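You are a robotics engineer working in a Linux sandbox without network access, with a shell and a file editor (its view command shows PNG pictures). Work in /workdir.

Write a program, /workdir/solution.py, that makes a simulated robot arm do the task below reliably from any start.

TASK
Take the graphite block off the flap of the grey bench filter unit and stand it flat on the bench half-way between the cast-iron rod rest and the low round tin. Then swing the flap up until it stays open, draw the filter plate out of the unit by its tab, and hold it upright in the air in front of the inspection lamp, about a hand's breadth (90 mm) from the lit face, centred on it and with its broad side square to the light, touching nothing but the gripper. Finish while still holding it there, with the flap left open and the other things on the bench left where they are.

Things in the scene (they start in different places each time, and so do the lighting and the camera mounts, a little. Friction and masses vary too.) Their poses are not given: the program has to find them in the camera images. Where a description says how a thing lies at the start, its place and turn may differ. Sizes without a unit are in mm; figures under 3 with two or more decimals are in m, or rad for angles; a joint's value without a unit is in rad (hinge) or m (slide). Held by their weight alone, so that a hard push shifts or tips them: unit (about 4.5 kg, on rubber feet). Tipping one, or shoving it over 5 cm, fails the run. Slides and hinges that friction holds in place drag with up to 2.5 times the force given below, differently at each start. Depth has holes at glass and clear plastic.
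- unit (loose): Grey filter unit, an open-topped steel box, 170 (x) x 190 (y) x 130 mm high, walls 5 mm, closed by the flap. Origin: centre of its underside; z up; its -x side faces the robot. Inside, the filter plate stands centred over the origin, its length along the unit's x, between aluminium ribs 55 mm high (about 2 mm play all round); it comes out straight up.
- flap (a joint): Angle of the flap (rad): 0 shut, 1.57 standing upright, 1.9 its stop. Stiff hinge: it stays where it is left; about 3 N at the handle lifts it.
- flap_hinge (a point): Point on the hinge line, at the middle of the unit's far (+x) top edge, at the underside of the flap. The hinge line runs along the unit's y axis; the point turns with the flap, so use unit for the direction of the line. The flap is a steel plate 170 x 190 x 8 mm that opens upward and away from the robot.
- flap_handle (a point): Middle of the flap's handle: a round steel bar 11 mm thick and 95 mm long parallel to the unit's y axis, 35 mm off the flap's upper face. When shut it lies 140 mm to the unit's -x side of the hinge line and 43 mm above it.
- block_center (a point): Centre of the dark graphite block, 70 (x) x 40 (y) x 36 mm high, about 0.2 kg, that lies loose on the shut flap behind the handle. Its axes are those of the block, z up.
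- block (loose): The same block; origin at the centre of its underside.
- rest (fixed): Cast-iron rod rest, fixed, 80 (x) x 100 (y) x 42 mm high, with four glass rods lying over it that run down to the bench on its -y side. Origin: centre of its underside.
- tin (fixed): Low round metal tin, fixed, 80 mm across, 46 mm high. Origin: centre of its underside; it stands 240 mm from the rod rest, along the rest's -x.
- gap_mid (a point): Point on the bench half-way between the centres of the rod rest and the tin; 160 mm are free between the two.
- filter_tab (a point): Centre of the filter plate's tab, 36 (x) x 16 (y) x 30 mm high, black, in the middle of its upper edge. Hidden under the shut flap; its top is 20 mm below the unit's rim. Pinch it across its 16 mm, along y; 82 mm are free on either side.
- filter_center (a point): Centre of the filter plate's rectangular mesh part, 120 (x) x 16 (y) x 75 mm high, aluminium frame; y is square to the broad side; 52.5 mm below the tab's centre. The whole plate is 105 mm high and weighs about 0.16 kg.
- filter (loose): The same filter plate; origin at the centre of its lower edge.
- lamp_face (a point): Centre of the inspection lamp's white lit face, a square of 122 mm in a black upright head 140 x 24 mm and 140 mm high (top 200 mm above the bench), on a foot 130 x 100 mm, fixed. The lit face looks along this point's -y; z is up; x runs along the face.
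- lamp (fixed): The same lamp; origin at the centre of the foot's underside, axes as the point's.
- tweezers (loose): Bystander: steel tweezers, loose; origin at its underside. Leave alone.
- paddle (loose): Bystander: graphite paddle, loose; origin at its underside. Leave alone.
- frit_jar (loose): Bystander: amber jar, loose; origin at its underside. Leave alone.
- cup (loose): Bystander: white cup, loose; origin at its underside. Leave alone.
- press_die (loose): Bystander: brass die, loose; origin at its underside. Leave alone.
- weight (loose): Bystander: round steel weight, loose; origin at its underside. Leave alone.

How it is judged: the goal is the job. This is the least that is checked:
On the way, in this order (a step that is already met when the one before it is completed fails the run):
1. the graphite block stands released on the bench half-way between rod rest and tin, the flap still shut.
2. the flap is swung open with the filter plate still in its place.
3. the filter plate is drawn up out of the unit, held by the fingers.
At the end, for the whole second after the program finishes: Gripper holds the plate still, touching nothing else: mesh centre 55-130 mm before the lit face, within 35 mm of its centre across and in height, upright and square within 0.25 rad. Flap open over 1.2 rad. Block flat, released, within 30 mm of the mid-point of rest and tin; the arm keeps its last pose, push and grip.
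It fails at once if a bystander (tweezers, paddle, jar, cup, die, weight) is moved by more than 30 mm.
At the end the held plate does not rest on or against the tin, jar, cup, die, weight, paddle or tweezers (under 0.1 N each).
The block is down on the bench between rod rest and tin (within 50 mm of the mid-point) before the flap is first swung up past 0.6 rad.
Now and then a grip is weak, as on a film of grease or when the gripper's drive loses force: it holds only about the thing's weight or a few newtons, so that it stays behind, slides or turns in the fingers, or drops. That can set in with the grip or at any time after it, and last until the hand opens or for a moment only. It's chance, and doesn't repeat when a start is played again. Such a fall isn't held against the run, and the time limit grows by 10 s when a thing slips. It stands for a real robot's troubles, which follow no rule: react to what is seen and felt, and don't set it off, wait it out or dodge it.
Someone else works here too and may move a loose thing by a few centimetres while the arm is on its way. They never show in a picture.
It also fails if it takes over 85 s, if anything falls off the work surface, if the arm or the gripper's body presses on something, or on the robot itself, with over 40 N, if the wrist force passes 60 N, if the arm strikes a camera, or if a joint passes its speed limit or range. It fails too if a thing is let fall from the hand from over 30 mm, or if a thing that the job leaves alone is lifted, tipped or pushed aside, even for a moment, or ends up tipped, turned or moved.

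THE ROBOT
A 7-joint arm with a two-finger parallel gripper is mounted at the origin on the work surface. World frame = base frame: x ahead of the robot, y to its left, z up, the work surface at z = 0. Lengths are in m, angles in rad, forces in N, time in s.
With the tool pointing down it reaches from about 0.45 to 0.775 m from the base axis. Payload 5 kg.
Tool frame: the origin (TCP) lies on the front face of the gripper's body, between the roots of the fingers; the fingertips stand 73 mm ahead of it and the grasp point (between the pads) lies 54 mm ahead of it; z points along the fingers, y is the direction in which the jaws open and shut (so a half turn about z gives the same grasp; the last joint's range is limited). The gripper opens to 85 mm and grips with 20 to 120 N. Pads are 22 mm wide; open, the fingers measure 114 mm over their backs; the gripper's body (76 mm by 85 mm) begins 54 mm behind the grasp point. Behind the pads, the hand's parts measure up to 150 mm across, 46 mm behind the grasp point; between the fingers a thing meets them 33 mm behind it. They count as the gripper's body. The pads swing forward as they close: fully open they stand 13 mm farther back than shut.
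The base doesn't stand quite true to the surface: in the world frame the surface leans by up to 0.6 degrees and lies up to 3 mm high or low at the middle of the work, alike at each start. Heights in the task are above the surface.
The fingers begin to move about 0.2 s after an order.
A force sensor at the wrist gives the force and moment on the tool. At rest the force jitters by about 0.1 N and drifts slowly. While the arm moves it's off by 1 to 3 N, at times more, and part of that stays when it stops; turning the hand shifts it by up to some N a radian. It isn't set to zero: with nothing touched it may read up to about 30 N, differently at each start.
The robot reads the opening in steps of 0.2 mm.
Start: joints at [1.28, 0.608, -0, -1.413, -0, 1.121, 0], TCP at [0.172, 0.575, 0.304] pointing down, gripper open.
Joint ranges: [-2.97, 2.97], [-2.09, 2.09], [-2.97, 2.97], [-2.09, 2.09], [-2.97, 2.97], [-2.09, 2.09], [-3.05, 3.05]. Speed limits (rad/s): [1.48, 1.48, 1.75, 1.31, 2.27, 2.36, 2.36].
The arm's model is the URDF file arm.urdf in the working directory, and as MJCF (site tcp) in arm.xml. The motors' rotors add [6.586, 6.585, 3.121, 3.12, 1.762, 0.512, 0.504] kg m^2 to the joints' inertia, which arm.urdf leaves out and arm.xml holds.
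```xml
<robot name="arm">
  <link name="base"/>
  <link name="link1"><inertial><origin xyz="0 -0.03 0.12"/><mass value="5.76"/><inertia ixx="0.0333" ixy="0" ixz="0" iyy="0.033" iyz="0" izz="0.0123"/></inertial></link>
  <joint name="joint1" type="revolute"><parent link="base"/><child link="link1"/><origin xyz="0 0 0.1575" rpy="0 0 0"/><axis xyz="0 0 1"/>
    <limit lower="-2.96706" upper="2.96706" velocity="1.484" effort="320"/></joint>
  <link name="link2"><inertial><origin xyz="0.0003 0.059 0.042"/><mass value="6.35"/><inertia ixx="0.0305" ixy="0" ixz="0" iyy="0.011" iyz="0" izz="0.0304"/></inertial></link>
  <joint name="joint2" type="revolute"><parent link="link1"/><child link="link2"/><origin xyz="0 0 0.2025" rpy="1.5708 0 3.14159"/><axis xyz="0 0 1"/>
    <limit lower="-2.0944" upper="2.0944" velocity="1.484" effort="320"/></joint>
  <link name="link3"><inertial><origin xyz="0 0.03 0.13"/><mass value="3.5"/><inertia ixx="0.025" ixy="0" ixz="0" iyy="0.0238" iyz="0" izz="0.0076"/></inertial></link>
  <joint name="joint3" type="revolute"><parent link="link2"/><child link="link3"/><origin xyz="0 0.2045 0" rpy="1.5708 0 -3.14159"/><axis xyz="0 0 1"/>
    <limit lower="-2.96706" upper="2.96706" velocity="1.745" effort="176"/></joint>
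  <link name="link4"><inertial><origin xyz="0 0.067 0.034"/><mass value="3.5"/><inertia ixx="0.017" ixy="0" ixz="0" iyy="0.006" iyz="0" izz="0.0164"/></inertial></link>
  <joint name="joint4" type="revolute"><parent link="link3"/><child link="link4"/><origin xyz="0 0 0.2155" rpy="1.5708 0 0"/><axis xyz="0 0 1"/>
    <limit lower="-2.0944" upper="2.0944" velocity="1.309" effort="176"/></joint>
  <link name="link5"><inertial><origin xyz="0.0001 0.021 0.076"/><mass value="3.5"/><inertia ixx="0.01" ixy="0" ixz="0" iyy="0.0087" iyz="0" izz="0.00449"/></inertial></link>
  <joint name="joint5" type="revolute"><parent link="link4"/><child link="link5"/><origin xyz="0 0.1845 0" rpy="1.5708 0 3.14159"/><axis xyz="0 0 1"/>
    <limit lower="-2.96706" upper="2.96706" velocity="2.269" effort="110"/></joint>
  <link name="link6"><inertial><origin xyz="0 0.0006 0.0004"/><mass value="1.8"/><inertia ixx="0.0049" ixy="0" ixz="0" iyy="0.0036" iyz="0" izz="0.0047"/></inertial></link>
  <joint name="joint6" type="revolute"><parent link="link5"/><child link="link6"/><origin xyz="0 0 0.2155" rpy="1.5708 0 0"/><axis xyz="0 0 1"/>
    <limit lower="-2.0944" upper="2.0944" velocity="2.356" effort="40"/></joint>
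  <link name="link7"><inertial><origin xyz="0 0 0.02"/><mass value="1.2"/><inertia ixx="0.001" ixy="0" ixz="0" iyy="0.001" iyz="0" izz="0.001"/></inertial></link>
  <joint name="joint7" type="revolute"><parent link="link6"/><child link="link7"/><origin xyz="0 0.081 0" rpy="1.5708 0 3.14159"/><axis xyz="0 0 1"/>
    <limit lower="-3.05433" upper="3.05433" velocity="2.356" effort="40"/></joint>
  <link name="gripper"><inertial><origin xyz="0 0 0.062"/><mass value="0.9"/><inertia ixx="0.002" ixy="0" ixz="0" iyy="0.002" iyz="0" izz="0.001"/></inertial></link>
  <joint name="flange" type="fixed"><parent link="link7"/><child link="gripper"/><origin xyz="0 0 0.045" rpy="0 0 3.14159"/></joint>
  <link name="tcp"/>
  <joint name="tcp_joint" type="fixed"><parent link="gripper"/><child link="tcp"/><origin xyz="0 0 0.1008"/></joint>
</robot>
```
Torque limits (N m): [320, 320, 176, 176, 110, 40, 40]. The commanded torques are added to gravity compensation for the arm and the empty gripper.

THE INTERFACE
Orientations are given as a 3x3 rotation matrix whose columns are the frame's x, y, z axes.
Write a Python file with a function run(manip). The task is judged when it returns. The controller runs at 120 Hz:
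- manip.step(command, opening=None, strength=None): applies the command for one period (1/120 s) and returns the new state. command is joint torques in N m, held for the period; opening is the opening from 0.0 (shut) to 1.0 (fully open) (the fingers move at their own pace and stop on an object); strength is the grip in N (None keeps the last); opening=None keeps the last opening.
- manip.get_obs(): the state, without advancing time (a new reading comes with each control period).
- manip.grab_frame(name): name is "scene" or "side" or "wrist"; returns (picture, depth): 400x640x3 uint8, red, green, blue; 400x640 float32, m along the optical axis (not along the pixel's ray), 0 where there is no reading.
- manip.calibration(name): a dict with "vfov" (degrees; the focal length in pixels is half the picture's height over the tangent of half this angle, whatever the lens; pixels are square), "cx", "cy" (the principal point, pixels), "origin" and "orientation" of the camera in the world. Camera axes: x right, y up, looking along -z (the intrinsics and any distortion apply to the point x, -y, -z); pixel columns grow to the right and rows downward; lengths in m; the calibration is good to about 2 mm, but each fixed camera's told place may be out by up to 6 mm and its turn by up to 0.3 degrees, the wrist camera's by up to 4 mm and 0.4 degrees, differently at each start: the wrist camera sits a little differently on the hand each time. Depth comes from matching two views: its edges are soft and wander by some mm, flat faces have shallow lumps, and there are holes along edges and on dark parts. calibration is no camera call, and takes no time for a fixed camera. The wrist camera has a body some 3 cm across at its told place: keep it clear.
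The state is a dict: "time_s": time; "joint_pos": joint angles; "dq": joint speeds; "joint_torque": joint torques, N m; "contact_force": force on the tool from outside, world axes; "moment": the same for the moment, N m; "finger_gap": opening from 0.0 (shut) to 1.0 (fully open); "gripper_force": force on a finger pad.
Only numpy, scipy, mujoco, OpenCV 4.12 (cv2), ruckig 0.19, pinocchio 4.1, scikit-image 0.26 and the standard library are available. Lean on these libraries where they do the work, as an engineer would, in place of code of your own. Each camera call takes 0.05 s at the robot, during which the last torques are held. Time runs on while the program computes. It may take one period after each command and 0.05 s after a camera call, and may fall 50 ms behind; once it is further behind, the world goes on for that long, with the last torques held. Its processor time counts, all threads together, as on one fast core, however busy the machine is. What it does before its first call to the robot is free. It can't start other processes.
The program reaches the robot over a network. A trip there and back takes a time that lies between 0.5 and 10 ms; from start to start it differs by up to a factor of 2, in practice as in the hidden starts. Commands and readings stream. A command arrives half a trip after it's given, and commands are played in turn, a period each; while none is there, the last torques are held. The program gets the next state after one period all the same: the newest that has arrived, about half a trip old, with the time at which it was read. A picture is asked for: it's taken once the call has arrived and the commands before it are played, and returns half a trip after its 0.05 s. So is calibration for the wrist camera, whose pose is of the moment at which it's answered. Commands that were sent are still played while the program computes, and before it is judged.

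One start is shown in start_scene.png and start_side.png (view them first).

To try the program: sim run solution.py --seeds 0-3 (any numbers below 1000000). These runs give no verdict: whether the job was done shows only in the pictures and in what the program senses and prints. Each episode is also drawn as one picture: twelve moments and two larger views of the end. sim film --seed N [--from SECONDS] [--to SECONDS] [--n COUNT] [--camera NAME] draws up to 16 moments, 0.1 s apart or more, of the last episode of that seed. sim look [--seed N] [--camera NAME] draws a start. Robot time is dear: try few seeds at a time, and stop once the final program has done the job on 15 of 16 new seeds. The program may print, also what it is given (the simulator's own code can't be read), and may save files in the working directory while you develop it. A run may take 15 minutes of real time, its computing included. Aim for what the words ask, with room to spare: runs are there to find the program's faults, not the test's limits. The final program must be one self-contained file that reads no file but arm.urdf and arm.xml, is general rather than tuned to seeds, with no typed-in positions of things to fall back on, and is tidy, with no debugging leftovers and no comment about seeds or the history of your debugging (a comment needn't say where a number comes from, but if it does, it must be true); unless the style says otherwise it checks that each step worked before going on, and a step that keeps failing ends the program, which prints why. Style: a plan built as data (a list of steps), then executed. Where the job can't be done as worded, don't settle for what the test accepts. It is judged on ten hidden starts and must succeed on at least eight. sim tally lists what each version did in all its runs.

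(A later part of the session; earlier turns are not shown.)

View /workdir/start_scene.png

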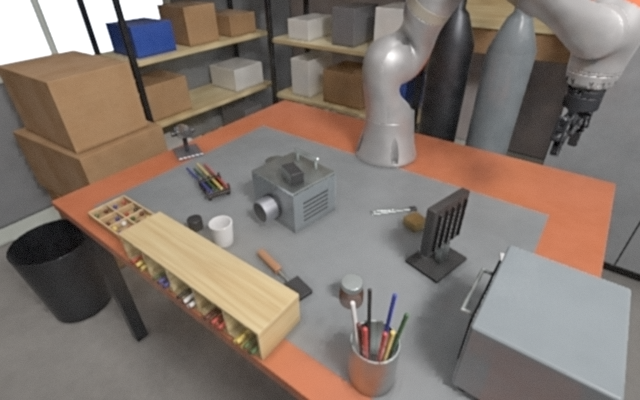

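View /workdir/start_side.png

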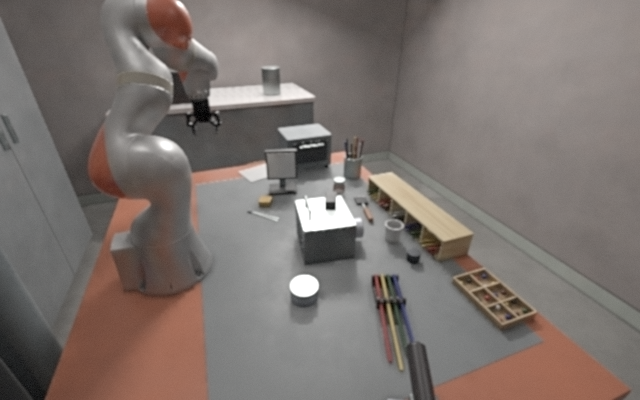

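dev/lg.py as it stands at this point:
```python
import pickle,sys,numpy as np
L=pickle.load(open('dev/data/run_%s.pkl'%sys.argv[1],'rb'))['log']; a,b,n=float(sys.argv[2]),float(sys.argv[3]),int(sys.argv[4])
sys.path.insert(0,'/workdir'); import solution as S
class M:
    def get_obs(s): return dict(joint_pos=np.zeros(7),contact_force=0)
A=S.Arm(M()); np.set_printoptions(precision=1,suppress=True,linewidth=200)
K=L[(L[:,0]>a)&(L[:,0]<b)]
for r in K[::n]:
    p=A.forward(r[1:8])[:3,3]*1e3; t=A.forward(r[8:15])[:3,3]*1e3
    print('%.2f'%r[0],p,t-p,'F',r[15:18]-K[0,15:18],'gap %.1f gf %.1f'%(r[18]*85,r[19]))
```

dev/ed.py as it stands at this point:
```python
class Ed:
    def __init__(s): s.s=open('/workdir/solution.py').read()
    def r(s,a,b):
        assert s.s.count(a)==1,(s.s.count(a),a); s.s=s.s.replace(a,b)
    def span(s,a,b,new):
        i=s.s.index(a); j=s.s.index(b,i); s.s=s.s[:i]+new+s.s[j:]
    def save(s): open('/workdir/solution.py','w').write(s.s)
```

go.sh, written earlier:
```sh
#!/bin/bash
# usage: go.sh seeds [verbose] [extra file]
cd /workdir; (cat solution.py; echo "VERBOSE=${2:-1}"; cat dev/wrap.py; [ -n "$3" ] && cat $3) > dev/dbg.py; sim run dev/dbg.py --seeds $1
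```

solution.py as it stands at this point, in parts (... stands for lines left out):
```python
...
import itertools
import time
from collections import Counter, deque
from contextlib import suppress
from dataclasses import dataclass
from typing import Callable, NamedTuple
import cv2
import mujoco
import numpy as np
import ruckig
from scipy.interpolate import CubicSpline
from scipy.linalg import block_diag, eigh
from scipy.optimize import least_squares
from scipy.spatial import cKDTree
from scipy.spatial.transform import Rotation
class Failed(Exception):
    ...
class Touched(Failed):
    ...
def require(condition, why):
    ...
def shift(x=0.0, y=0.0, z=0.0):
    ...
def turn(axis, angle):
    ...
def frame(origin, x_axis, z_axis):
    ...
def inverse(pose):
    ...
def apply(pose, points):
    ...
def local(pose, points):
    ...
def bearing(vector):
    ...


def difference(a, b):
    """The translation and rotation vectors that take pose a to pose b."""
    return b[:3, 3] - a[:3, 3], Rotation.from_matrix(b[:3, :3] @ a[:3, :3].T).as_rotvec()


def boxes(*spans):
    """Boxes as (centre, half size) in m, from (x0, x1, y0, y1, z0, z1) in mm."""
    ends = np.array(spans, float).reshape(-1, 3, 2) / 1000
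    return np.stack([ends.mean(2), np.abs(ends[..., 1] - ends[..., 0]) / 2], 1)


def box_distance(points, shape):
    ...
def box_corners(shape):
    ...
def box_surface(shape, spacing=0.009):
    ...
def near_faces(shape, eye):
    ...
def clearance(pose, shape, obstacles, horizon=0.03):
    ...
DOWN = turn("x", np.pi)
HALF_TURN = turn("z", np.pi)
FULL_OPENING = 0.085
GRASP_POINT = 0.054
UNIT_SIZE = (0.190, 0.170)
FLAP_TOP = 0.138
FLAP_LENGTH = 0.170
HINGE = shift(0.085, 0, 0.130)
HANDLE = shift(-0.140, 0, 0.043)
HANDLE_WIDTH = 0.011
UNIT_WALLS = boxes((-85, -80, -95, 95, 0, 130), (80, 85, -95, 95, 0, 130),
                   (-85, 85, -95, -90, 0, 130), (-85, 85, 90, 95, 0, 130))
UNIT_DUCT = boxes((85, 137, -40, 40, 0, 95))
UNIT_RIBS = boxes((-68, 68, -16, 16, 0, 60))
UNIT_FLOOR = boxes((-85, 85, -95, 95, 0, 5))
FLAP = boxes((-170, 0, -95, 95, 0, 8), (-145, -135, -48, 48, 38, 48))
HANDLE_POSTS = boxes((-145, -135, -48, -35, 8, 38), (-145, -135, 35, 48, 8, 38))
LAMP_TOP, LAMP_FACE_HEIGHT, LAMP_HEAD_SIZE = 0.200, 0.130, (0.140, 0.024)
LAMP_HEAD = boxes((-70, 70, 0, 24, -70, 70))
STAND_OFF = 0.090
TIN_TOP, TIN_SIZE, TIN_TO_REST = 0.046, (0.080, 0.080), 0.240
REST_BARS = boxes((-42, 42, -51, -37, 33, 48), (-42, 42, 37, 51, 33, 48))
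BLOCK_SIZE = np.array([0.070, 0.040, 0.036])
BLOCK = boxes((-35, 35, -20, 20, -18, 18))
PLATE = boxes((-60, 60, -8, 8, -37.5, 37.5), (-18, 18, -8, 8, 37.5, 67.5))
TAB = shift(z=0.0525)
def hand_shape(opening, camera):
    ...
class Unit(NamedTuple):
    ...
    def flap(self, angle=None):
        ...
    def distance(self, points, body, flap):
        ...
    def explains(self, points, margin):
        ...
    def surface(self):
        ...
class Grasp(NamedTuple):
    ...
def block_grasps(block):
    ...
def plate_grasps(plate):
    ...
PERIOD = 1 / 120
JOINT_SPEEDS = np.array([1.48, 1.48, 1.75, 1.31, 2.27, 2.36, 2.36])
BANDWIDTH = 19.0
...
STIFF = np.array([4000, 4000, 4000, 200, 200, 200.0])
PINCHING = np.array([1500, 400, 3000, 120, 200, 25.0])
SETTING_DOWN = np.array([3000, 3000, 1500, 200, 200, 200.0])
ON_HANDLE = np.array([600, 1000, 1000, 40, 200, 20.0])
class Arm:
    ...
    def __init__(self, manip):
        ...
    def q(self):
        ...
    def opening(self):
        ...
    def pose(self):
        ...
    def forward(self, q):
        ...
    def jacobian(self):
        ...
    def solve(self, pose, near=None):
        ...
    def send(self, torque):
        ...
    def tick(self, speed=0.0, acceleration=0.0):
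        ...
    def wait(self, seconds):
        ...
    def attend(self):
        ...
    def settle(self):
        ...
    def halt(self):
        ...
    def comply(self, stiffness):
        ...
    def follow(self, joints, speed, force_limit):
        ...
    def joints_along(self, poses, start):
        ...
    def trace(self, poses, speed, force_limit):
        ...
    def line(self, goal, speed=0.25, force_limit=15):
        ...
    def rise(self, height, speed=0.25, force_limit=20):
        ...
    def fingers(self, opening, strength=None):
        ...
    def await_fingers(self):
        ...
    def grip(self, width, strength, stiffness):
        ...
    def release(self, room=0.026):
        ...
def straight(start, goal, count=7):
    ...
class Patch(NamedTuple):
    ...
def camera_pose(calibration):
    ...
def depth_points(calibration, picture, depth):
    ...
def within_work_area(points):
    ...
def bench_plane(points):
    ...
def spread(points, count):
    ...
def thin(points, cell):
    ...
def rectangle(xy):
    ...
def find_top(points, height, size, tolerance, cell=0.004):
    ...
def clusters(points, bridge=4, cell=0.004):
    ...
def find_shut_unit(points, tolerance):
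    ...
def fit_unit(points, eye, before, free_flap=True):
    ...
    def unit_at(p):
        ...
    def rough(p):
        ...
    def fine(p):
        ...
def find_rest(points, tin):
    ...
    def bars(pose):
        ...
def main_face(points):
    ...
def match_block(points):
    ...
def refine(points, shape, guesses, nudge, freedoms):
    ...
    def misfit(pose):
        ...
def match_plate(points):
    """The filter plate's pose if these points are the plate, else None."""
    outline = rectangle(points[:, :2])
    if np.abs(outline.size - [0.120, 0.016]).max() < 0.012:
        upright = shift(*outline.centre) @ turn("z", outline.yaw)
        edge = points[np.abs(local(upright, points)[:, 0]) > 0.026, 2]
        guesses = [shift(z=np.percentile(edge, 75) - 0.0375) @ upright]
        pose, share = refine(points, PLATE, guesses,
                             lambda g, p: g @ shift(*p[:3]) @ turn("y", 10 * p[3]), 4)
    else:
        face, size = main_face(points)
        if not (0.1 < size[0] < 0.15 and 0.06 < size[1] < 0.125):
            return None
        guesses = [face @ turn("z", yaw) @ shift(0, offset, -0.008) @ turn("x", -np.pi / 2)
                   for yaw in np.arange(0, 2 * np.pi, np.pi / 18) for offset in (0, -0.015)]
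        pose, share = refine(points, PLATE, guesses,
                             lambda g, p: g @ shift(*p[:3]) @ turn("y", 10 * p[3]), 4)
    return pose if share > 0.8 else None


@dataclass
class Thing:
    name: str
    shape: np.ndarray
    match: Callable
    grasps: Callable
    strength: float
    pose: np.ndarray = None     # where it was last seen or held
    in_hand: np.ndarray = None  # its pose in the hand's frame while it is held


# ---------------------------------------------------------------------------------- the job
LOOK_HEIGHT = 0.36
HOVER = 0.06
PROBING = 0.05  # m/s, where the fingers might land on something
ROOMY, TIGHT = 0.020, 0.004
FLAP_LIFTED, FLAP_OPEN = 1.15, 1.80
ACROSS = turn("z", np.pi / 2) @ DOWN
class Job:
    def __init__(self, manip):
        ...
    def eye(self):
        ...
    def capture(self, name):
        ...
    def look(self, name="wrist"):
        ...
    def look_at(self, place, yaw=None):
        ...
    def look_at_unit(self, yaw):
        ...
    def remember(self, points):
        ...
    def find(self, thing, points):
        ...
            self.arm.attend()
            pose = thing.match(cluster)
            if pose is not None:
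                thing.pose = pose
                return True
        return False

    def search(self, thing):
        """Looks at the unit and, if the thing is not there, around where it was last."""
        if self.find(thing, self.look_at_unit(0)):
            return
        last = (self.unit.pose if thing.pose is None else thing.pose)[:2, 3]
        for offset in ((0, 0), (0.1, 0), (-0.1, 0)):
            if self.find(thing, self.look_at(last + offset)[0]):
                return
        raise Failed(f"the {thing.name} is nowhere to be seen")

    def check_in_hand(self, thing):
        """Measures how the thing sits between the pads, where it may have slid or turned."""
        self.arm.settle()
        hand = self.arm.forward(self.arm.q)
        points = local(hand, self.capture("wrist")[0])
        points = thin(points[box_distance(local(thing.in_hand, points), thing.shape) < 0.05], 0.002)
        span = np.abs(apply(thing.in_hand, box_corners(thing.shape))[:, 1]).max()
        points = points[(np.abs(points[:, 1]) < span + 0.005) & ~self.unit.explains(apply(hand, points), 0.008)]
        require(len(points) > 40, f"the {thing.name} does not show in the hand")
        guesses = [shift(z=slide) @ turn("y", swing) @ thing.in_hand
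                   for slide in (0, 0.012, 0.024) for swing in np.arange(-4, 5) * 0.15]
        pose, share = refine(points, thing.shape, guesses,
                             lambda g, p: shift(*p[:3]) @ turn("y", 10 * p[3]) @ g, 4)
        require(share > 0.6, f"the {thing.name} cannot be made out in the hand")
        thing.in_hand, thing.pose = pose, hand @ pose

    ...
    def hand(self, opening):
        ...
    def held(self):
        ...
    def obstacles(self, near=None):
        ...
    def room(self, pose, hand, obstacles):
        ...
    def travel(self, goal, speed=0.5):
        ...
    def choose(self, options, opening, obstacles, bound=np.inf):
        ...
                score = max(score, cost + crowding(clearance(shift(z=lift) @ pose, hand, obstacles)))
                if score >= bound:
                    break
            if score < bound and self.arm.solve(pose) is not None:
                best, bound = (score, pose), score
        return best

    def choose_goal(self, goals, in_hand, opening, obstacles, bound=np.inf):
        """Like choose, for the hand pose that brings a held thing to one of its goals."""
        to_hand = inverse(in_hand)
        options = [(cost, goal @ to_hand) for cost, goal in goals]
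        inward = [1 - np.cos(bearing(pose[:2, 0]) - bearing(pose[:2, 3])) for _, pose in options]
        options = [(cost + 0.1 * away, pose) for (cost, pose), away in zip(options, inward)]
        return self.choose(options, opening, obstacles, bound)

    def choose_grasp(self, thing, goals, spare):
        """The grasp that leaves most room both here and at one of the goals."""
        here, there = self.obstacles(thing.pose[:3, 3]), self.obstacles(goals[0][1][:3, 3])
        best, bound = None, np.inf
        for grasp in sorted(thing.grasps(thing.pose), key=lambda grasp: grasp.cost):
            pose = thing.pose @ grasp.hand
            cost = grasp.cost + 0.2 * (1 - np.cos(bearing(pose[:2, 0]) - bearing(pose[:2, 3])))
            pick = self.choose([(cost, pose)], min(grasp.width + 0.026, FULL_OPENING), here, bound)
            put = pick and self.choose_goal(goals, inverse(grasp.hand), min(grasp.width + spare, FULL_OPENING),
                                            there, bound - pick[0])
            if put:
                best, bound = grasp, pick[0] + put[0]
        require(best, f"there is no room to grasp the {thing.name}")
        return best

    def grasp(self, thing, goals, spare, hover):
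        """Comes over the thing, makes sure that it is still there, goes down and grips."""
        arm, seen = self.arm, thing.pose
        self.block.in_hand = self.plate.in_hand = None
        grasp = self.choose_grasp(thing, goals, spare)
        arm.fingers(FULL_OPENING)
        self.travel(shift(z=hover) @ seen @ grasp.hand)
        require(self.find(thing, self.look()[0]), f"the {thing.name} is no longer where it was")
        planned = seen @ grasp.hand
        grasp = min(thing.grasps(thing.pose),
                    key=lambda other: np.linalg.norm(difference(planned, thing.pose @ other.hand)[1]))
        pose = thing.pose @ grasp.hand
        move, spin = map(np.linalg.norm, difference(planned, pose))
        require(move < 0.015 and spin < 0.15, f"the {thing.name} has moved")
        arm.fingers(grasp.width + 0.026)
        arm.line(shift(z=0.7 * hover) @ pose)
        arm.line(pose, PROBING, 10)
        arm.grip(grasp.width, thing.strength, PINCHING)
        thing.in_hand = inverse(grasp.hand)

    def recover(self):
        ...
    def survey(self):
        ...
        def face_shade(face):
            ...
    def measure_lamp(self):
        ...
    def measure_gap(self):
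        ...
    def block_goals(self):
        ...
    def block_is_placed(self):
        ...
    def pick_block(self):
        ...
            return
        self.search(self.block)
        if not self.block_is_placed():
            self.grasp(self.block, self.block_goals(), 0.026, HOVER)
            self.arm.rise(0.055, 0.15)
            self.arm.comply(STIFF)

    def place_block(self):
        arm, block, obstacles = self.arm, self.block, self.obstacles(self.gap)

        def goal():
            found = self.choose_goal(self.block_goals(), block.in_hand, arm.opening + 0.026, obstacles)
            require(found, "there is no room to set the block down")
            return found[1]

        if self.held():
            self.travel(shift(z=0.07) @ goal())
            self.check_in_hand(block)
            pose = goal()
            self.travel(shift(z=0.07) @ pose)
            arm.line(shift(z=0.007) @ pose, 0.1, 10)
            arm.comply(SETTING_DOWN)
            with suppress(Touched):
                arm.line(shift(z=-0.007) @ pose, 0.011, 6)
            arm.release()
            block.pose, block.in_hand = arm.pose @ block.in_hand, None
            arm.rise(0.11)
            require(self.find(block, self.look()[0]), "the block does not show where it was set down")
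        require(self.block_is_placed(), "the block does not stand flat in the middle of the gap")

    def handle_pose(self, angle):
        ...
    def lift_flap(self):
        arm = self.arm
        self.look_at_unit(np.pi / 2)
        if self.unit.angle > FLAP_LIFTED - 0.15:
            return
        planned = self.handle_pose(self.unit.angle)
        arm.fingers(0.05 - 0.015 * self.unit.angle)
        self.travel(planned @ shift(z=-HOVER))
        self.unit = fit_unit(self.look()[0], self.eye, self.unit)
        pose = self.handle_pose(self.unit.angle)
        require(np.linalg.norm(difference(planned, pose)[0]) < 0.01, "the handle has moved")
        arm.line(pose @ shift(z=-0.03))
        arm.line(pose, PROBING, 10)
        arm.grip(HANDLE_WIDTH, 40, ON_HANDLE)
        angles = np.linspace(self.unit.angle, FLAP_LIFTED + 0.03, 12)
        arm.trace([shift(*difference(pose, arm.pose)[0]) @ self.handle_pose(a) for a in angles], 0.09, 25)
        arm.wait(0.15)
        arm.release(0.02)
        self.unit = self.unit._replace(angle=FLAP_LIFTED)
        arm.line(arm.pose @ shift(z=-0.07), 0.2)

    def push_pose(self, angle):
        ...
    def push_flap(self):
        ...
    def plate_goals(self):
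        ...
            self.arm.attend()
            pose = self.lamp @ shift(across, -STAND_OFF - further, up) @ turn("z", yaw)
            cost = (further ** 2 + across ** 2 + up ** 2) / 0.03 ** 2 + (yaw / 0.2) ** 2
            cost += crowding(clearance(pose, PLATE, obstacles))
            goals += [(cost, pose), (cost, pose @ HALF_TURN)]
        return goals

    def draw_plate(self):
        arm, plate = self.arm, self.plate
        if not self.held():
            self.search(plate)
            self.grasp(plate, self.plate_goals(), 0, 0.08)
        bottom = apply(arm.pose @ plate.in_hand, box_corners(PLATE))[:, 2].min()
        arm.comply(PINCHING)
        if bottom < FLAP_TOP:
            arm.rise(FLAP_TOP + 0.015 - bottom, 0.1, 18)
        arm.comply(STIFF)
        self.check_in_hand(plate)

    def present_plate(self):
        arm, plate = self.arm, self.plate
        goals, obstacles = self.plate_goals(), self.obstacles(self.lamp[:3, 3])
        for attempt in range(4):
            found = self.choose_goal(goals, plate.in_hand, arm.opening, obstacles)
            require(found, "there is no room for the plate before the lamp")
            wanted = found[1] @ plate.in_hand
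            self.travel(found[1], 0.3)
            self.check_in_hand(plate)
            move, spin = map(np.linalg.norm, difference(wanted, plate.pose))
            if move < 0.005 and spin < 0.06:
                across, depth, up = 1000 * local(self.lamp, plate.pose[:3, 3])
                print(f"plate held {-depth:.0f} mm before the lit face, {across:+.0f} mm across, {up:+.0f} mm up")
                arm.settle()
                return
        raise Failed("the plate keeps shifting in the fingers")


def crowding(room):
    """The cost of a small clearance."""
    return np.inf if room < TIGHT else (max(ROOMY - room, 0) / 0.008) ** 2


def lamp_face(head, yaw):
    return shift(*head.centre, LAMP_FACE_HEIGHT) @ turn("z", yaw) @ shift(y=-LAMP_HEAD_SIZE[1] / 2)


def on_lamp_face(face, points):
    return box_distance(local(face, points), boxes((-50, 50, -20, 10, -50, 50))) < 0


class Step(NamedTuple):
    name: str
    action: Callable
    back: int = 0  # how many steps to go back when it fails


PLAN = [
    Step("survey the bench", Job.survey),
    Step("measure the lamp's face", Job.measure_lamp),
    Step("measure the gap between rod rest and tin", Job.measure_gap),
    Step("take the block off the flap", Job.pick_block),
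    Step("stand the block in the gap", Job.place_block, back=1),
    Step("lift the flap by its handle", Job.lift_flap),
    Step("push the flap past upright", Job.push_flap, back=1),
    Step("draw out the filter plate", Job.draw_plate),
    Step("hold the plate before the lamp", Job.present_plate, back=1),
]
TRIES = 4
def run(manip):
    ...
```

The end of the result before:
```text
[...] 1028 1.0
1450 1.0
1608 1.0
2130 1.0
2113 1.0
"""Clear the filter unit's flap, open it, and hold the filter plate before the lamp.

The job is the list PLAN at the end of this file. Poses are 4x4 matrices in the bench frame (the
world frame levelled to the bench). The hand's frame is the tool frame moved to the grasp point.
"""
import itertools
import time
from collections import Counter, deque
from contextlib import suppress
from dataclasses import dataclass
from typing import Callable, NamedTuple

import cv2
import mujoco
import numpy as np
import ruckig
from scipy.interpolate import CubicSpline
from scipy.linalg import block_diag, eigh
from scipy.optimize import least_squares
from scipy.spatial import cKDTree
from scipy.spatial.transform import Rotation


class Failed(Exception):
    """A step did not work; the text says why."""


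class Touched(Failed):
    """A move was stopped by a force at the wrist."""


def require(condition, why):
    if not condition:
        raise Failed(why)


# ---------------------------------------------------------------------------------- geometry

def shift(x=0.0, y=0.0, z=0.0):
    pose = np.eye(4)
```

```bash
cd /workdir; cat > dev/sum.sh <<'EOF'
grep -E '^seed [0-9]+:|peaks|fail|giving|plate held|end clear|run_|Error|Trace' $1 | sed 's/(forces smoothed.*limit)//'
EOF
dev/go.sh 3-5 > dev/o1.txt; dev/go.sh 8-14 >> dev/o1.txt; bash dev/sum.sh dev/o1.txt; grep -E 'grip' dev/o1.txt | awk '{printf "%.4f/%.0f ",$3,$4}'
```

```text
seed 3: ran (45.67 s, 0.06 s of it while the program computed)
  peaks : {'wrist_N': 8.05, 'joint_speed': 0.65}
    plate held 90 mm before the lit face, -0 mm across, -0 mm up
          end clearance hand 0.030 plate 0.030
          dev/data/run_1208957.pkl
seed 4: ran (46.17 s)
  peaks : {'wrist_N': 7.8, 'joint_speed': 0.65}
    plate held 90 mm before the lit face, -0 mm across, -0 mm up
          end clearance hand 0.030 plate 0.030
          dev/data/run_1206527.pkl
seed 5: ran (45.43 s)
  peaks : {'wrist_N': 7.82, 'joint_speed': 0.65}
    plate held 76 mm before the lit face, -0 mm across, -0 mm up
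          end clearance hand 0.028 plate 0.019
          dev/data/run_1196754.pkl
seed 8: ran (45.79 s)
  peaks : {'wrist_N': 8.13, 'joint_speed': 0.65}
    plate held 65 mm before the lit face, -22 mm across, +10 mm up
          end clearance hand 0.016 plate 0.012
          dev/data/run_1223661.pkl
seed 9: ran (46.03 s)
  peaks : {'wrist_N': 13.68, 'joint_speed': 0.65}
    plate held 90 mm before the lit face, -0 mm across, -0 mm up
          end clearance hand 0.030 plate 0.030
          dev/data/run_1197932.pkl
seed 10: ran (47.58 s)
  peaks : {'wrist_N': 11.22, 'joint_speed': 0.65}
    plate held 91 mm before the lit face, -0 mm across, -0 mm up
          end clearance hand 0.030 plate 0.030
          dev/data/run_1193574.pkl
seed 11: ran (48.23 s, 0.05 s of it while the program computed)
  peaks : {'wrist_N': 7.84, 'joint_speed': 0.65}
    plate held 90 mm before the lit face, -0 mm across, -0 mm up
          end clearance hand 0.030 plate 0.030
          dev/data/run_1185156.pkl
seed 12: ran (45.34 s)
  peaks : {'wrist_N': 8.48, 'joint_speed': 0.65}
    plate held 90 mm before the lit face, -0 mm across, -0 mm up
          end clearance hand 0.030 plate 0.030
          dev/data/run_1196954.pkl
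seed 13: ran (45.41 s)
  peaks : {'wrist_N': 13.44, 'joint_speed': 0.65}
    plate held 92 mm before the lit face, -0 mm across, -1 mm up
          end clearance hand 0.030 plate 0.030
          dev/data/run_1214598.pkl
seed 14: ran (52.83 s, 0.06 s of it while the program computed)
  peaks : {'wrist_N': 12.41, 'joint_speed': 0.65}
     11.0 s  failed to take the block off the flap: it slipped out of the fingers
    plate held 90 mm before the lit face, -0 mm across, -1 mm up
          end clearance hand 0.030 plate 0.030
          dev/data/run_1209178.pkl
0.0389/61 0.0093/39 0.0150/78 0.0389/61 0.0093/40 0.0150/78 0.0389/61 0.0093/40 0.0149/78 0.0389/61 0.0093/40 0.0150/78 0.0389/61 0.0093/40 0.0150/78 0.0389/61 0.0093/40 0.0150/78 0.0389/61 0.0093/40 0.0149/78 0.0389/61 0.0093/39 0.0150/78 0.0389/61 0.0092/41 0.0149/78 0.0389/61 0.0389/61 0.0093/40 0.0150/78
```

```bash
cd /workdir; awk '/^seed 14: /,/run_/' dev/o1.txt;  python dev/lg.py 1209178 10.2 11.4 4; grep -E 'inhand|find block' dev/o1.txt; tail -3 dev/o1.txt
```

```text
seed 14: ran (52.83 s, 0.06 s of it while the program computed)
  peaks (forces smoothed over 0.04 s; joint_speed as a share of its limit): {'wrist_N': 12.41, 'joint_speed': 0.65}
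  printed:
      1.2 s  done: survey the bench
      3.2 s  done: measure the lamp's face
      5.5 s  done: measure the gap between rod rest and tin
          [7.0] unit [483.2 -93.4   0. ] rpy [0.   0.   0.17] 0.0
          [7.1] find block [517.5 -72.2 156.1] rpy [0.   0.   0.37]
          [7.1] grasp [517.5 -72.2 163.1] rpy [-3.14  0.    0.37] 0
          [8.4] find block [518.2 -71.9 156. ] rpy [-0.    0.    0.37]
          [10.4] grip 0.0389307962529274 60.74997425079346
     11.0 s  failed to take the block off the flap: it slipped out of the fingers
          [13.4] unit [482.6 -92.8   0. ] rpy [0.   0.   0.18] 0.0
          [13.5] find block [517.7 -73.1 156.2] rpy [-0.   -0.    0.36]
          [13.5] grasp [517.7 -73.1 163.2] rpy [ 3.14 -0.    0.36] 0
          [14.8] find block [518.5 -73.3 156. ] rpy [-0.    0.    0.36]
          [16.8] grip 0.0389307962529274 60.707842111587524
     17.5 s  done: take the block off the flap
          [19.7] inhand [-0.9  0.3  5.2] rpy [-3.14 -0.01  0.  ]
          [23.3] find block [ 532.1 -334.4   17.2] rpy [-0.   -0.    2.62]
     23.3 s  done: stand the block in the gap
          [25.4] unit [486.4 -93.9   0. ] rpy [0.   0.   0.18] 0.0
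          [28.5] grip 0.009337060889929742 39.58667993545532
     32.0 s  done: lift the flap by its handle
          [33.2] unit [486.4 -93.6   0. ] rpy [0.   0.   0.18] 1.114
          [38.3] unit [486.8 -93.8   0. ] rpy [0.   0.   0.18] 1.795
     38.3 s  done: push the flap past upright
          [40.2] unit [483.7 -93.6   0. ] rpy [0.   0.   0.18] 1.795
          [40.3] find filter plate [482.2 -95.1  42. ] rpy [-0.   -0.    0.18]
          [40.3] grasp [482.2 -95.1  94.5] rpy [ 3.14 -0.1   0.18] 0.1
          [41.7] find filter plate [483.  -92.9  40.5] rpy [ 0.   -0.    0.18]
          [44.0] grip 0.015034250585480094 78.13604950904846
          [46.0] inhand [-4.6  1.6 48.7] rpy [-3.14 -0.1   0.  ]
     46.0 s  done: draw out the filter plate
          [51.0] inhand [-4.6  1.1 48.8] rpy [-3.14 -0.1   0.  ]
    plate held 90 mm before the lit face, -0 mm across, -1 mm up
     51.4 s  done: hold the plate before the lamp
          lamp [605.  351.2 130. ] rpy [ 0.    0.   -0.05] gap [ 0.5321 -0.3333] block [ 532.1 -334.4   17.2] rpy [-0.   -0.    2.62] flap 1.79
          end clearance hand 0.030 plate 0.030
          dev/data/run_1209178.pkl
10.21 [518.3 -70.5 161.7] [ 0.  -0.1 -0.1] F [0. 0. 0.] gap 44.3 gf 0.0
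10.24 [518.3 -70.5 161.7] [ 0.  -0.1 -0.1] F [ 1.3 -4.3 11.8] gap 39.4 gf 23.9
10.28 [518.4 -70.5 162. ] [-0.1 -0.1 -0.4] F [-0.2 -0.3 -1.4] gap 38.9 gf 60.5
10.31 [518.3 -70.5 162. ] [ 0.  -0.1 -0.4] F [ 0.4 -0.3 -1.6] gap 38.9 gf 60.5
10.34 [518.2 -70.5 161.9] [ 0.1 -0.1 -0.3] F [ 0.4 -0.4 -1.3] gap 38.9 gf 60.5
10.38 [518.2 -70.5 161.9] [ 0.1 -0.1 -0.3] F [-1.3  0.2  3.5] gap 38.9 gf 60.9
10.41 [518.2 -70.5 161.9] [ 0.1 -0.1 -0.3] F [-0.1 -0.3  0.4] gap 38.9 gf 60.8
10.44 [518.2 -70.5 161.9] [0. 0. 0.] F [-0.2 -0.2  0.5] gap 38.9 gf 60.7
10.47 [518.1 -70.5 162. ] [0.  0.  0.1] F [ 0.  -0.1 -2.7] gap 38.9 gf 60.5
10.51 [518.1 -70.5 162.6] [0.1 0.  0.1] F [-0.  -0.4 -2.7] gap 39.4 gf 31.9
10.54 [518.1 -70.5 164. ] [0.1 0.  0.1] F [ 0.1 -0.  -2.8] gap 39.6 gf 17.7
10.57 [518.1 -70.5 166.6] [0. 0. 0.] F [ 0.9  0.1 -3.1] gap 39.6 gf 14.1
10.61 [518.2 -70.5 170.4] [-0.   0.  -0.3] F [ 0.1 -0.4 -2. ] gap 39.6 gf 12.3
10.64 [518.2 -70.5 175. ] [-0.1  0.1 -0.5] F [-0.3  0.5 -1.4] gap 39.6 gf 10.5
10.68 [518.3 -70.4 180.1] [-0.1  0.  -0.8] F [ 0.5  0.2 -1.1] gap 39.6 gf 8.8
10.71 [518.3 -70.3 185.3] [-0.2  0.  -0.9] F [ 0.7  0.  -0.4] gap 39.6 gf 7.0
10.74 [518.3 -70.3 190.3] [-0.1 -0.  -1. ] F [ 1.   0.3 -0.8] gap 39.4 gf 6.8
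10.78 [518.3 -70.3 195.3] [-0.1  0.  -1. ] F [0.8 0.4 0. ] gap 35.3 gf 0.0
10.81 [518.4 -70.2 200.2] [-0.  -0.  -1.2] F [ 1.2 -0.6  5.3] gap 30.1 gf 0.0
10.84 [518.  -70.1 203. ] [ 0.1 -0.1 -0.5] F [1.3 0.3 3.2] gap 24.7 gf 0.0
10.88 [517.4 -69.9 204.1] [ 0.1 -0.  -0.2] F [0.7 0.4 2.1] gap 19.5 gf 0.0
10.91 [517.  -69.6 204.6] [ 0.1 -0.  -0.1] F [0.5 0.2 1.7] gap 14.1 gf 0.0
10.94 [516.7 -69.5 204.8] [ 0.1 -0.  -0. ] F [0.6 0.3 1.2] gap 8.7 gf 0.0
10.97 [516.5 -69.3 204.9] [ 0.2 -0.  -0. ] F [0.5 0.2 0.7] gap 3.3 gf 0.0
11.01 [516.3 -69.1 205. ] [ 0.3 -0.2 -0.1] F [0.6 0.3 0.5] gap 0.3 gf 0.0
11.04 [516.2 -69.  205. ] [ 0.4 -0.3 -0.1] F [0.3 0.2 0.3] gap 0.0 gf 0.0
11.07 [516.1 -68.9 205. ] [ 0.6 -0.4 -0.1] F [0.4 0.1 0.3] gap 0.0 gf 0.0
11.11 [516.  -68.8 205. ] [ 0.7 -0.5 -0.1] F [0.3 0.  0.2] gap 0.0 gf 0.0
11.14 [515.9 -68.7 205. ] [ 0.7 -0.6 -0.1] F [0.  0.1 0. ] gap 0.0 gf 0.0
11.18 [515.9 -68.6 205. ] [ 0.8 -0.7 -0.1] F [0.1 0.  0.2] gap 0.5 gf 0.0
11.21 [515.8 -68.6 204.9] [ 0.8 -0.7 -0.1] F [ 0.1  0.  -0. ] gap 4.7 gf 0.0
11.24 [515.8 -68.6 204.9] [ 0.8 -0.7 -0.1] F [ 0.  -0.1 -0.1] gap 9.5 gf 0.0
11.28 [515.8 -68.5 204.9] [ 0.8 -0.8 -0.1] F [ 0.2 -0.  -0. ] gap 14.6 gf 0.0
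11.31 [515.8 -68.5 204.9] [ 0.8 -0.8 -0.1] F [ 0.2 -0.1 -0.1] gap 19.5 gf 0.0
11.34 [515.8 -68.5 204.9] [ 0.8 -0.8 -0.1] F [ 0.1 -0.2  0. ] gap 24.4 gf 0.0
11.38 [515.8 -68.5 204.9] [ 0.8 -0.8 -0.1] F [ 0.3 -0.1  0.1] gap 29.4 gf 0.0
          [7.3] find block [538.2 -29.7 156. ] rpy [-0.    0.   -3.06]
          [8.6] find block [539.  -29.9 156. ] rpy [ 0.   -0.   -3.08]
          [13.3] inhand [-1.  -0.3  5.6] rpy [-3.14  0.01 -3.14]
          [17.0] find block [ 528.6 -340.5   17.1] rpy [-0.    0.   -0.52]
          [39.7] inhand [-4.3  1.8 49. ] rpy [-3.14 -0.1   0.  ]
          [43.9] inhand [-4.3  2.  49. ] rpy [-3.14 -0.1   0.  ]
          [7.4] find block [581.3 111.  156. ] rpy [0.  0.  1.6]
          [9.4] find block [581.4 112.9 155.8] rpy [-0.    0.    1.58]
          [14.5] inhand [-0.9  1.7 11.3] rpy [-3.14 -0.01  0.  ]
          [18.7] find block [ 505.8 -351.4   17.1] rpy [0.   0.   2.62]
          [41.7] inhand [-5.8 -1.1 54.3] rpy [-3.14  0.11 -3.14]
          [44.4] inhand [-5.8 -1.4 54.3] rpy [-3.14  0.11 -3.14]
          [6.9] find block [553.9 210.2 155.9] rpy [-0.    0.   -1.63]
          [8.8] find block [553.4 216.6 155.9] rpy [-0.    0.    1.51]
          [14.2] inhand [-1.3  0.3 11.4] rpy [-3.14  0.01  0.  ]
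          [18.3] find block [ 511.3 -257.8   17.1] rpy [ 0.  -0.   2.6]
          [41.1] inhand [-6.   0.7 56.7] rpy [-3.14  0.11 -3.14]
          [43.7] inhand [-6.   0.6 56.7] rpy [-3.14  0.11 -3.14]
          [7.2] find block [556.3 154.4 156. ] rpy [ 0.    0.   -0.43]
          [8.4] find block [557.1 155.8 155.8] rpy [-0.    0.   -0.43]
          [13.4] inhand [-0.7  0.8  6.5] rpy [-3.14 -0.    0.  ]
          [17.2] find block [ 524.  -261.8   17.2] rpy [-0.   -0.    2.88]
          [40.1] inhand [-7.2 -1.7 49.9] rpy [-3.14 -0.16  0.  ]
          [44.0] inhand [-7.2 -1.1 50. ] rpy [-3.14 -0.16  0.  ]
          [7.1] find block [ 543.1 -103.8  156. ] rpy [-0.   0.   0.3]
          [8.4] find block [ 543.6 -103.6  155.9] rpy [ 0.   -0.   -2.82]
          [13.3] inhand [-0.3  0.8  6. ] rpy [-3.14 -0.   -3.14]
          [16.9] find block [ 483.2 -335.1   17.1] rpy [0.   0.   0.27]
          [39.1] inhand [-4.9  0.8 49.5] rpy [-3.14 -0.1   0.  ]
          [44.3] inhand [-5.   0.9 49.5] rpy [-3.14 -0.1   0.  ]
          [7.3] find block [ 587.3 -114.2  155.8] rpy [-0.    0.    0.33]
          [8.7] find block [ 587.3 -115.6  155.7] rpy [-0.    0.    0.33]
          [14.0] inhand [-0.7 -0.1  9.2] rpy [-3.14  0.    0.  ]
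          [20.0] find block [ 505.2 -368.9   17. ] rpy [-0.    0.    1.05]
          [42.6] inhand [-4.8 -0.9 53.3] rpy [-3.14  0.1  -3.14]
          [45.8] inhand [-4.7 -0.2 53.4] rpy [-3.14  0.09 -3.14]
          [7.3] find block [539.3 -79.3 156. ] rpy [0.   0.   1.32]
          [9.2] find block [545.3 -80.8 155.9] rpy [-0.   -0.   -1.81]
          [15.2] inhand [-0.2 -0.  11.4] rpy [-3.14  0.   -3.14]
          [19.4] find block [ 481.2 -336.2   17.1] rpy [-0.   -0.    1.33]
          [42.8] inhand [-5.2  1.4 55.4] rpy [-3.14  0.1  -3.14]
          [46.5] inhand [-5.   1.8 55.5] rpy [-3.14  0.1  -3.14]
          [7.4] find block [538.5 160.1 156. ] rpy [ 0.   -0.    0.34]
          [8.6] find block [539.7 160.3 155.9] rpy [-0.  -0.  -2.8]
          [13.8] inhand [-0.9 -1.4  4. ] rpy [-3.14  0.   -3.14]
          [17.3] find block [ 505.7 -327.9   17.1] rpy [-0.    0.   -0.52]
          [40.0] inhand [-4.6  1.4 47.7] rpy [-3.14  0.1  -3.14]
          [43.6] inhand [-4.5  1.3 47.7] rpy [-3.14  0.1  -3.14]
          [7.0] find block [579.3 125.4 155.7] rpy [ 0.    0.01 -1.56]
          [8.9] find block [581.5 130.6 155.6] rpy [-0.    0.    1.58]
          [14.2] inhand [-1.1  2.5  7.8] rpy [-3.14  0.    0.  ]
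          [18.1] find block [ 541.1 -273.6   17. ] rpy [-0.   -0.    2.63]
          [40.9] inhand [-4.8  0.9 51.5] rpy [-3.14  0.1  -3.14]
          [43.7] inhand [-4.8  3.2 51.5] rpy [-3.14  0.1  -3.14]
          [7.1] find block [517.5 -72.2 156.1] rpy [0.   0.   0.37]
          [8.4] find block [518.2 -71.9 156. ] rpy [-0.    0.    0.37]
          [13.5] find block [517.7 -73.1 156.2] rpy [-0.   -0.    0.36]
          [14.8] find block [518.5 -73.3 156. ] rpy [-0.    0.    0.36]
          [19.7] inhand [-0.9  0.3  5.2] rpy [-3.14 -0.01  0.  ]
          [23.3] find block [ 532.1 -334.4   17.2] rpy [-0.   -0.    2.62]
          [46.0] inhand [-4.6  1.6 48.7] rpy [-3.14 -0.1   0.  ]
          [51.0] inhand [-4.6  1.1 48.8] rpy [-3.14 -0.1   0.  ]
seed 13 drawn, picture: /workdir/pics/film_29_13.png
seed 14 drawn, picture: /workdir/pics/film_29_14.png
7 run
```

```bash
cd /workdir/dev; python - <<'EOF'
from ed import Ed
e=Ed()
e.r('''    in_hand: np.ndarray = None  # its pose in the hand's frame while it is held
''','''    in_hand: np.ndarray = None  # its pose in the hand's frame while it is held
    home: np.ndarray = None     # where it was picked up
    slid: bool = False          # whether it has moved between the pads since then
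''')
e.span('    def search(self','    def check_in_hand','''    def search(self, thing):
        """Looks for the thing where it was last, then around there."""
        last = (self.unit.pose if thing.pose is None else thing.pose)[:2, 3]
        if np.linalg.norm(last - self.unit.pose[:2, 3]) < 0.13 and self.find(thing, self.look_at_unit(0)):
            return
        for place in (last, last + (0.11, 0), last - (0.11, 0), self.unit.pose[:2, 3]):
            if self.find(thing, self.look_at(place)[0]):
                return
        raise Failed(f"the {thing.name} is nowhere to be seen")

''')
e.r('''        thing.in_hand, thing.pose = pose, hand @ pose
''','''        move, spin = map(np.linalg.norm, difference(thing.in_hand, pose))
        thing.slid |= move > 0.012 or spin > 0.15
        thing.in_hand, thing.pose = pose, hand @ pose

    def holds_firmly(self, thing):
        return not thing.slid and self.arm.state["gripper_force"] > thing.strength / 2
''')
e.span('    def choose_goal(','    def choose_grasp','''    def choose_goal(self, goals, start, in_hand, opening, obstacles, bound=np.inf):
        """Like choose, for the hand pose that takes a held thing from the start to one of its goals."""
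        to_hand, options = inverse(in_hand), []
        for cost, goal in goals:
            pose = goal @ to_hand
            options.append((cost + 0.03 * abs(wrist_yaw(pose) - wrist_yaw(start)), pose))
        return self.choose(options, opening, obstacles, bound)

''')
e.r('''grasp.cost + 0.2 * (1 - np.cos(bearing(pose[:2, 0]) - bearing(pose[:2, 3])))''','grasp.cost + 0.12 * abs(wrist_yaw(pose))')
e.r('''self.choose_goal(goals, inverse(grasp.hand), min(grasp.width + spare, FULL_OPENING),
                                            there, bound - pick[0])''','''self.choose_goal(goals, pose, inverse(grasp.hand),
                                            min(grasp.width + spare, FULL_OPENING), there, bound - pick[0])''')
e.r('''        thing.in_hand = inverse(grasp.hand)
''','''        thing.in_hand, thing.home, thing.slid = inverse(grasp.hand), thing.pose, False

    def set_down(self, thing, pose, slow_from):
        """Lowers the hand towards a pose until the thing stands, lets go and backs off."""
        arm = self.arm
        arm.line(shift(z=slow_from) @ pose, 0.1, 10)
        arm.comply(SETTING_DOWN)
        with suppress(Touched):
            if slow_from > 0.01:
                arm.line(shift(z=0.008) @ pose, 0.03, 6)
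            arm.line(shift(z=-0.01) @ pose, 0.011, 6)
        if arm.pose[2, 3] > pose[2, 3] + 0.02:
            arm.rise(0.03)
            raise Failed(f"the {thing.name} met something on its way down")
        arm.release()
        thing.pose, thing.in_hand = arm.pose @ thing.in_hand, None
        arm.rise(0.11)
''')
e.r('self.choose_goal(self.block_goals(), block.in_hand, arm.opening + 0.026, obstacles)','self.choose_goal(self.block_goals(), arm.pose, block.in_hand, arm.opening + 0.026, obstacles)')
e.span('            arm.line(shift(z=0.007) @ pose, 0.1, 10)','            require(self.find(block','            self.set_down(block, pose, 0.008)\n')
e.span('    def draw_plate(self):','def crowding','''    def draw_plate(self):
        arm, plate = self.arm, self.plate
        if self.held() and not self.holds_firmly(plate):
            self.check_in_hand(plate)
            self.travel(shift(z=0.145) @ plate.home @ inverse(plate.in_hand), 0.2)
            self.check_in_hand(plate)
            pose = plate.home @ inverse(plate.in_hand)
            arm.line(shift(z=0.145) @ pose)
            self.set_down(plate, pose, 0.065)
        if not self.held():
            self.search(plate)
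            self.grasp(plate, self.plate_goals(), 0, 0.08)
        bottom = apply(arm.pose @ plate.in_hand, box_corners(PLATE))[:, 2].min()
        arm.comply(PINCHING)
        if bottom < FLAP_TOP:
            arm.rise(FLAP_TOP + 0.015 - bottom, 0.1, 18)
        arm.comply(STIFF)
        self.check_in_hand(plate)
        require(self.holds_firmly(plate), "the grip on the plate is weak")

    def present_plate(self):
        arm, plate = self.arm, self.plate
        goals, obstacles = self.plate_goals(), self.obstacles(self.lamp[:3, 3])
        for _ in range(3):
            found = self.choose_goal(goals, arm.pose, plate.in_hand, arm.opening, obstacles)
            require(found, "there is no room for the plate before the lamp")
            wanted = found[1] @ plate.in_hand
            self.travel(found[1], 0.3)
            self.check_in_hand(plate)
            if coincide(wanted, plate.pose, 0.005, 0.06):
                break
        arrived = plate.pose
        arm.wait(0.3)
        self.check_in_hand(plate)
        require(coincide(wanted, plate.pose, 0.007, 0.08) and coincide(arrived, plate.pose, 0.003, 0.04),
                "the plate keeps shifting in the fingers")
        across, depth, up = 1000 * local(self.lamp, plate.pose[:3, 3])
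        print(f"plate held {-depth:.0f} mm before the lit face, {across:+.0f} mm across, {up:+.0f} mm up")
        arm.settle()


def wrist_yaw(pose):
    """How far the hand is turned from having its camera on the side away from the base."""
    return (bearing(pose[:2, 0]) - bearing(pose[:2, 3]) + np.pi) % (2 * np.pi) - np.pi


''')
e.r('''def boxes(*spans)''','''def coincide(a, b, distance, angle):
    move, spin = difference(a, b)
    return np.linalg.norm(move) < distance and np.linalg.norm(spin) < angle


def boxes(*spans)''')
e.r('''        move, spin = map(np.linalg.norm, difference(thing.in_hand, pose))
        thing.slid |= move > 0.012 or spin > 0.15
''','''        thing.slid |= not coincide(thing.in_hand, pose, 0.012, 0.15)
''')
e.r('''        move, spin = map(np.linalg.norm, difference(planned, pose))
        require(move < 0.015 and spin < 0.15, ''','''        require(coincide(planned, pose, 0.015, 0.15), ''')
e.r('require(np.linalg.norm(difference(planned, pose)[0]) < 0.01, ','require(coincide(planned, pose, 0.012, 0.1), ')
e.save()
EOF
cd ..; cat > dev/f_drop.py <<'EOF'
# injected faults, chosen by a counter file so that consecutive seeds get different ones
import os
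_k=open('dev/queue.txt').read().split(); KIND=_k[0]; open('dev/queue.txt','w').write(' '.join(_k[1:]))
print('FAULT',KIND)
ST={'t0':None,'step':None,'ts':0}
def _w(st):
    def f(j):
        ST['step']=st.action.__name__; ST['ts']=j.arm.state['time_s']; return st.action(j)
    return st._replace(action=f)
PLAN=[_w(s) for s in PLAN]
def FAULT(s,o):
    t=s.o['time_s']; j=JOB
    if ST['t0'] is None and j.arm.gripped:
        z=j.arm.pose[2,3]; st=ST['step']; p=j.arm.pose[:3,3]
        go={'lamp':lambda: st=='present_plate' and np.linalg.norm(local(j.lamp,p)-[0,-.085,.052])<.035,
            'transit':lambda: st=='present_plate' and local(j.unit.pose,p)[1]>.15,
            'rim':lambda: st=='present_plate' and local(j.unit.pose,p)[1]>.05,
            'draw':lambda: st=='draw_plate' and z>.21,
            'weak':lambda: st=='draw_plate' and z>.21,
            'block':lambda: st=='place_block' and local(j.unit.pose,p)[1]<-.17,
            'edge':lambda: st=='place_block' and local(j.unit.pose,p)[1]<-.097,
            'handle':lambda: st=='lift_flap' and z>.25}[KIND]()
        if go: ST['t0']=t; P('inject',KIND)
    if ST['t0'] is not None:
        if KIND=='weak':
            if o>0: ST['over']=1
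            return o
        if t<ST['t0']+(.45 if KIND=='handle' else .22): return min(1,s.o['finger_gap']+.1)
    return o
_st=Rec.step
def _s(s,t,o=None,g=None):
    x=_st(s,t,o,g)
    if KIND=='weak' and ST['t0'] and not ST.get('over'): x=dict(x,gripper_force=10.)
    return x
Rec.step=_s
EOF
echo "lamp draw weak edge" > dev/queue.txt; for s in 9 10 11 12; do dev/go.sh $s 1 dev/f_drop.py; done > dev/o2.txt; awk '/^seed .*: |peaks|FAULT/{print} /inject/{p=1} p{print} /drawn/{p=0}' dev/o2.txt
```

```text
seed 9: ran (51.46 s)
  peaks (forces smoothed over 0.04 s; joint_speed as a share of its limit): {'wrist_N': 12.56, 'joint_speed': 0.65}
    FAULT lamp
          [43.8] inject lamp
     44.5 s  failed to hold the plate before the lamp: it slipped out of the fingers
          [47.0] find filter plate [535.8 308.6  10.9] rpy [-1.4  -0.    0.31]
     47.0 s  failed to draw out the filter plate: there is no room to grasp the filter plate
          [48.1] find filter plate [536.1 308.2  10.8] rpy [-1.41  0.01  0.28]
     48.1 s  failed to draw out the filter plate: there is no room to grasp the filter plate
          [49.0] find filter plate [534.9 308.3  10.9] rpy [-1.41  0.    0.29]
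     49.0 s  failed to draw out the filter plate: there is no room to grasp the filter plate
          [49.8] find filter plate [536.7 308.8  11. ] rpy [-1.41  0.    0.29]
     49.9 s  failed to draw out the filter plate: there is no room to grasp the filter plate
    giving up after 4 failures of this step
          lamp [556.8 399.3 130. ] rpy [0.   0.   0.29] gap [ 0.4818 -0.3349] block [ 482.8 -336.4   17.1] rpy [ 0.   -0.   -2.89] flap 1.80
          end clearance hand 0.030 plate -0.001
          dev/data/run_1197932.pkl
seed 9 drawn, picture: /workdir/pics/film_30_9.png
seed 9 drawn, picture: /workdir/pics/film_30_9.png
seed 10: ran (53.89 s, 0.12 s of it while the program computed)
  peaks (forces smoothed over 0.04 s; joint_speed as a share of its limit): {'wrist_N': 11.22, 'joint_speed': 0.65}
    FAULT draw
          [39.6] inject draw
     40.3 s  failed to draw out the filter plate: it slipped out of the fingers
          [42.5] unit [559.  -83.1   0. ] rpy [ 0.    0.   -0.17] 1.771
          [42.6] find filter plate [558.4 -84.8  41.9] rpy [0.   0.   2.96]
          [42.7] grasp [558.2 -84.8  94.4] rpy [ 3.14 -0.1  -0.18] 0.1
          [44.0] find filter plate [560.7 -83.8  40.6] rpy [ 0.   -0.    2.96]
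          [46.3] grip 0.015034250585480094 78.37015008553863
          [48.3] inhand [-4.8 -0.5 53.5] rpy [-3.14  0.1  -3.14]
     48.3 s  done: draw out the filter plate
          [51.5] inhand [-4.9 -0.4 53.4] rpy [-3.14  0.1  -3.14]
          [52.2] inhand [-4.9 -0.4 53.5] rpy [-3.14  0.1  -3.14]
    plate held 90 mm before the lit face, -0 mm across, -0 mm up
     52.5 s  done: hold the plate before the lamp
          lamp [531.8 338.6 130. ] rpy [0.   0.   0.29] gap [ 0.507  -0.3708] block [ 505.6 -369.1   17.1] rpy [ 0.   -0.   -2.08] flap 1.77
          end clearance hand 0.030 plate 0.030
          dev/data/run_1193574.pkl
seed 10 drawn, picture: /workdir/pics/film_31_10.png
seed 10 drawn, picture: /workdir/pics/film_31_10.png
seed 11: ran (60.75 s, 0.07 s of it while the program computed)
  peaks (forces smoothed over 0.04 s; joint_speed as a share of its limit): {'wrist_N': 10.43, 'joint_speed': 0.65}
    FAULT weak
          [39.9] inject weak
          [40.6] inhand [-4.9  0.6 55.4] rpy [-3.14  0.1  -3.14]
     40.6 s  failed to draw out the filter plate: the grip on the plate is weak
          [40.9] inhand [-5.   0.7 55.3] rpy [-3.14  0.1  -3.14]
          [41.7] inhand [-4.8  0.3 55.4] rpy [-3.14  0.1  -3.14]
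          [48.9] unit [496.2 -67.1   0. ] rpy [ 0.    0.   -0.24] 1.794
          [48.9] find filter plate [494.1 -66.5  42. ] rpy [0.  0.  2.9]
          [49.0] grasp [493.9 -66.5  94.5] rpy [ 3.14 -0.1  -0.24] 0.1
          [50.4] find filter plate [494.3 -68.7  40.8] rpy [ 0.  -0.   2.9]
          [52.7] grip 0.01487599531615925 78.23475301265717
          [54.6] inhand [-5.   0.3 55.4] rpy [-3.14  0.1  -3.14]
     54.6 s  done: draw out the filter plate
          [58.3] inhand [-5.   0.2 55.5] rpy [-3.14  0.1  -3.14]
          [59.0] inhand [-5.1 -0.1 55.4] rpy [-3.14  0.1  -3.14]
    plate held 90 mm before the lit face, -0 mm across, -0 mm up
     59.3 s  done: hold the plate before the lamp
          lamp [536.4 361.1 130. ] rpy [ 0.    0.   -0.01] gap [ 0.4847 -0.335 ] block [ 486.9 -336.3   17.1] rpy [0.   0.   0.82] flap 1.79
          end clearance hand 0.030 plate 0.030
          dev/data/run_1185156.pkl
seed 11 drawn, picture: /workdir/pics/film_32_11.png
seed 11 drawn, picture: /workdir/pics/film_32_11.png
seed 12: ran (58.41 s, 0.12 s of it while the program computed)
  peaks (forces smoothed over 0.04 s; joint_speed as a share of its limit): {'wrist_N': 13.86, 'joint_speed': 0.66}
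    FAULT edge
          [12.0] inject edge
     12.7 s  failed to stand the block in the gap: it slipped out of the fingers
          [15.3] find block [ 619.3 -260.5   19.3] rpy [ 1.57 -0.    0.15]
          [15.3] grasp [ 618.2 -252.8   27.1] rpy [-3.14 -0.78 -1.42] 0.7853981633974483
          [17.6] find block [ 618.8 -258.2   19.2] rpy [1.56 0.   0.16]
          [19.6] grip 0.06852453161592505 68.18421363830566
     20.2 s  done: take the block off the flap
          [23.6] inhand [3.  0.9 9.9] rpy [-0.78  0.   -1.57]
          [29.8] find block [ 507.3 -324.3   16.9] rpy [0.02 0.   2.36]
     29.8 s  done: stand the block in the gap
          [31.6] unit [509.8 146.4   0. ] rpy [ 0.    0.   -0.15] 0.0
          [34.8] grip 0.009495316159250585 39.22002732753754
     38.3 s  done: lift the flap by its handle
          [39.7] unit [509.6 146.9   0. ] rpy [ 0.    0.   -0.16] 1.114
          [44.7] unit [509.8 146.7   0. ] rpy [ 0.    0.   -0.16] 1.793
     44.7 s  done: push the flap past upright
          [46.6] unit [510.5 146.    0. ] rpy [ 0.    0.   -0.16] 1.793
          [46.7] find filter plate [512.6 147.3  41.8] rpy [0.   0.   2.97]
          [46.8] grasp [512.6 147.3  94.3] rpy [ 3.14 -0.1  -0.17] 0.1
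          [48.1] find filter plate [510.1 145.8  40.7] rpy [0.   0.   2.99]
          [50.4] grip 0.015034250585480094 78.30135849653743
          [52.4] inhand [-5.1  1.3 53.1] rpy [-3.14  0.1  -3.14]
     52.4 s  done: draw out the filter plate
          [56.0] inhand [-5.1  1.5 53.1] rpy [-3.14  0.1  -3.14]
          [56.7] inhand [-5.1  1.7 53.1] rpy [-3.14  0.1  -3.14]
    plate held 91 mm before the lit face, -0 mm across, -0 mm up
     57.0 s  done: hold the plate before the lamp
          lamp [558.  412.2 130. ] rpy [0.   0.   0.22] gap [ 0.5062 -0.3264] block [ 507.3 -324.3   16.9] rpy [0.02 0.   2.36] flap 1.79
          end clearance hand 0.030 plate 0.030
          dev/data/run_1196954.pkl
seed 12 drawn, picture: /workdir/pics/film_33_12.png
seed 12 drawn, picture: /workdir/pics/film_33_12.png
```

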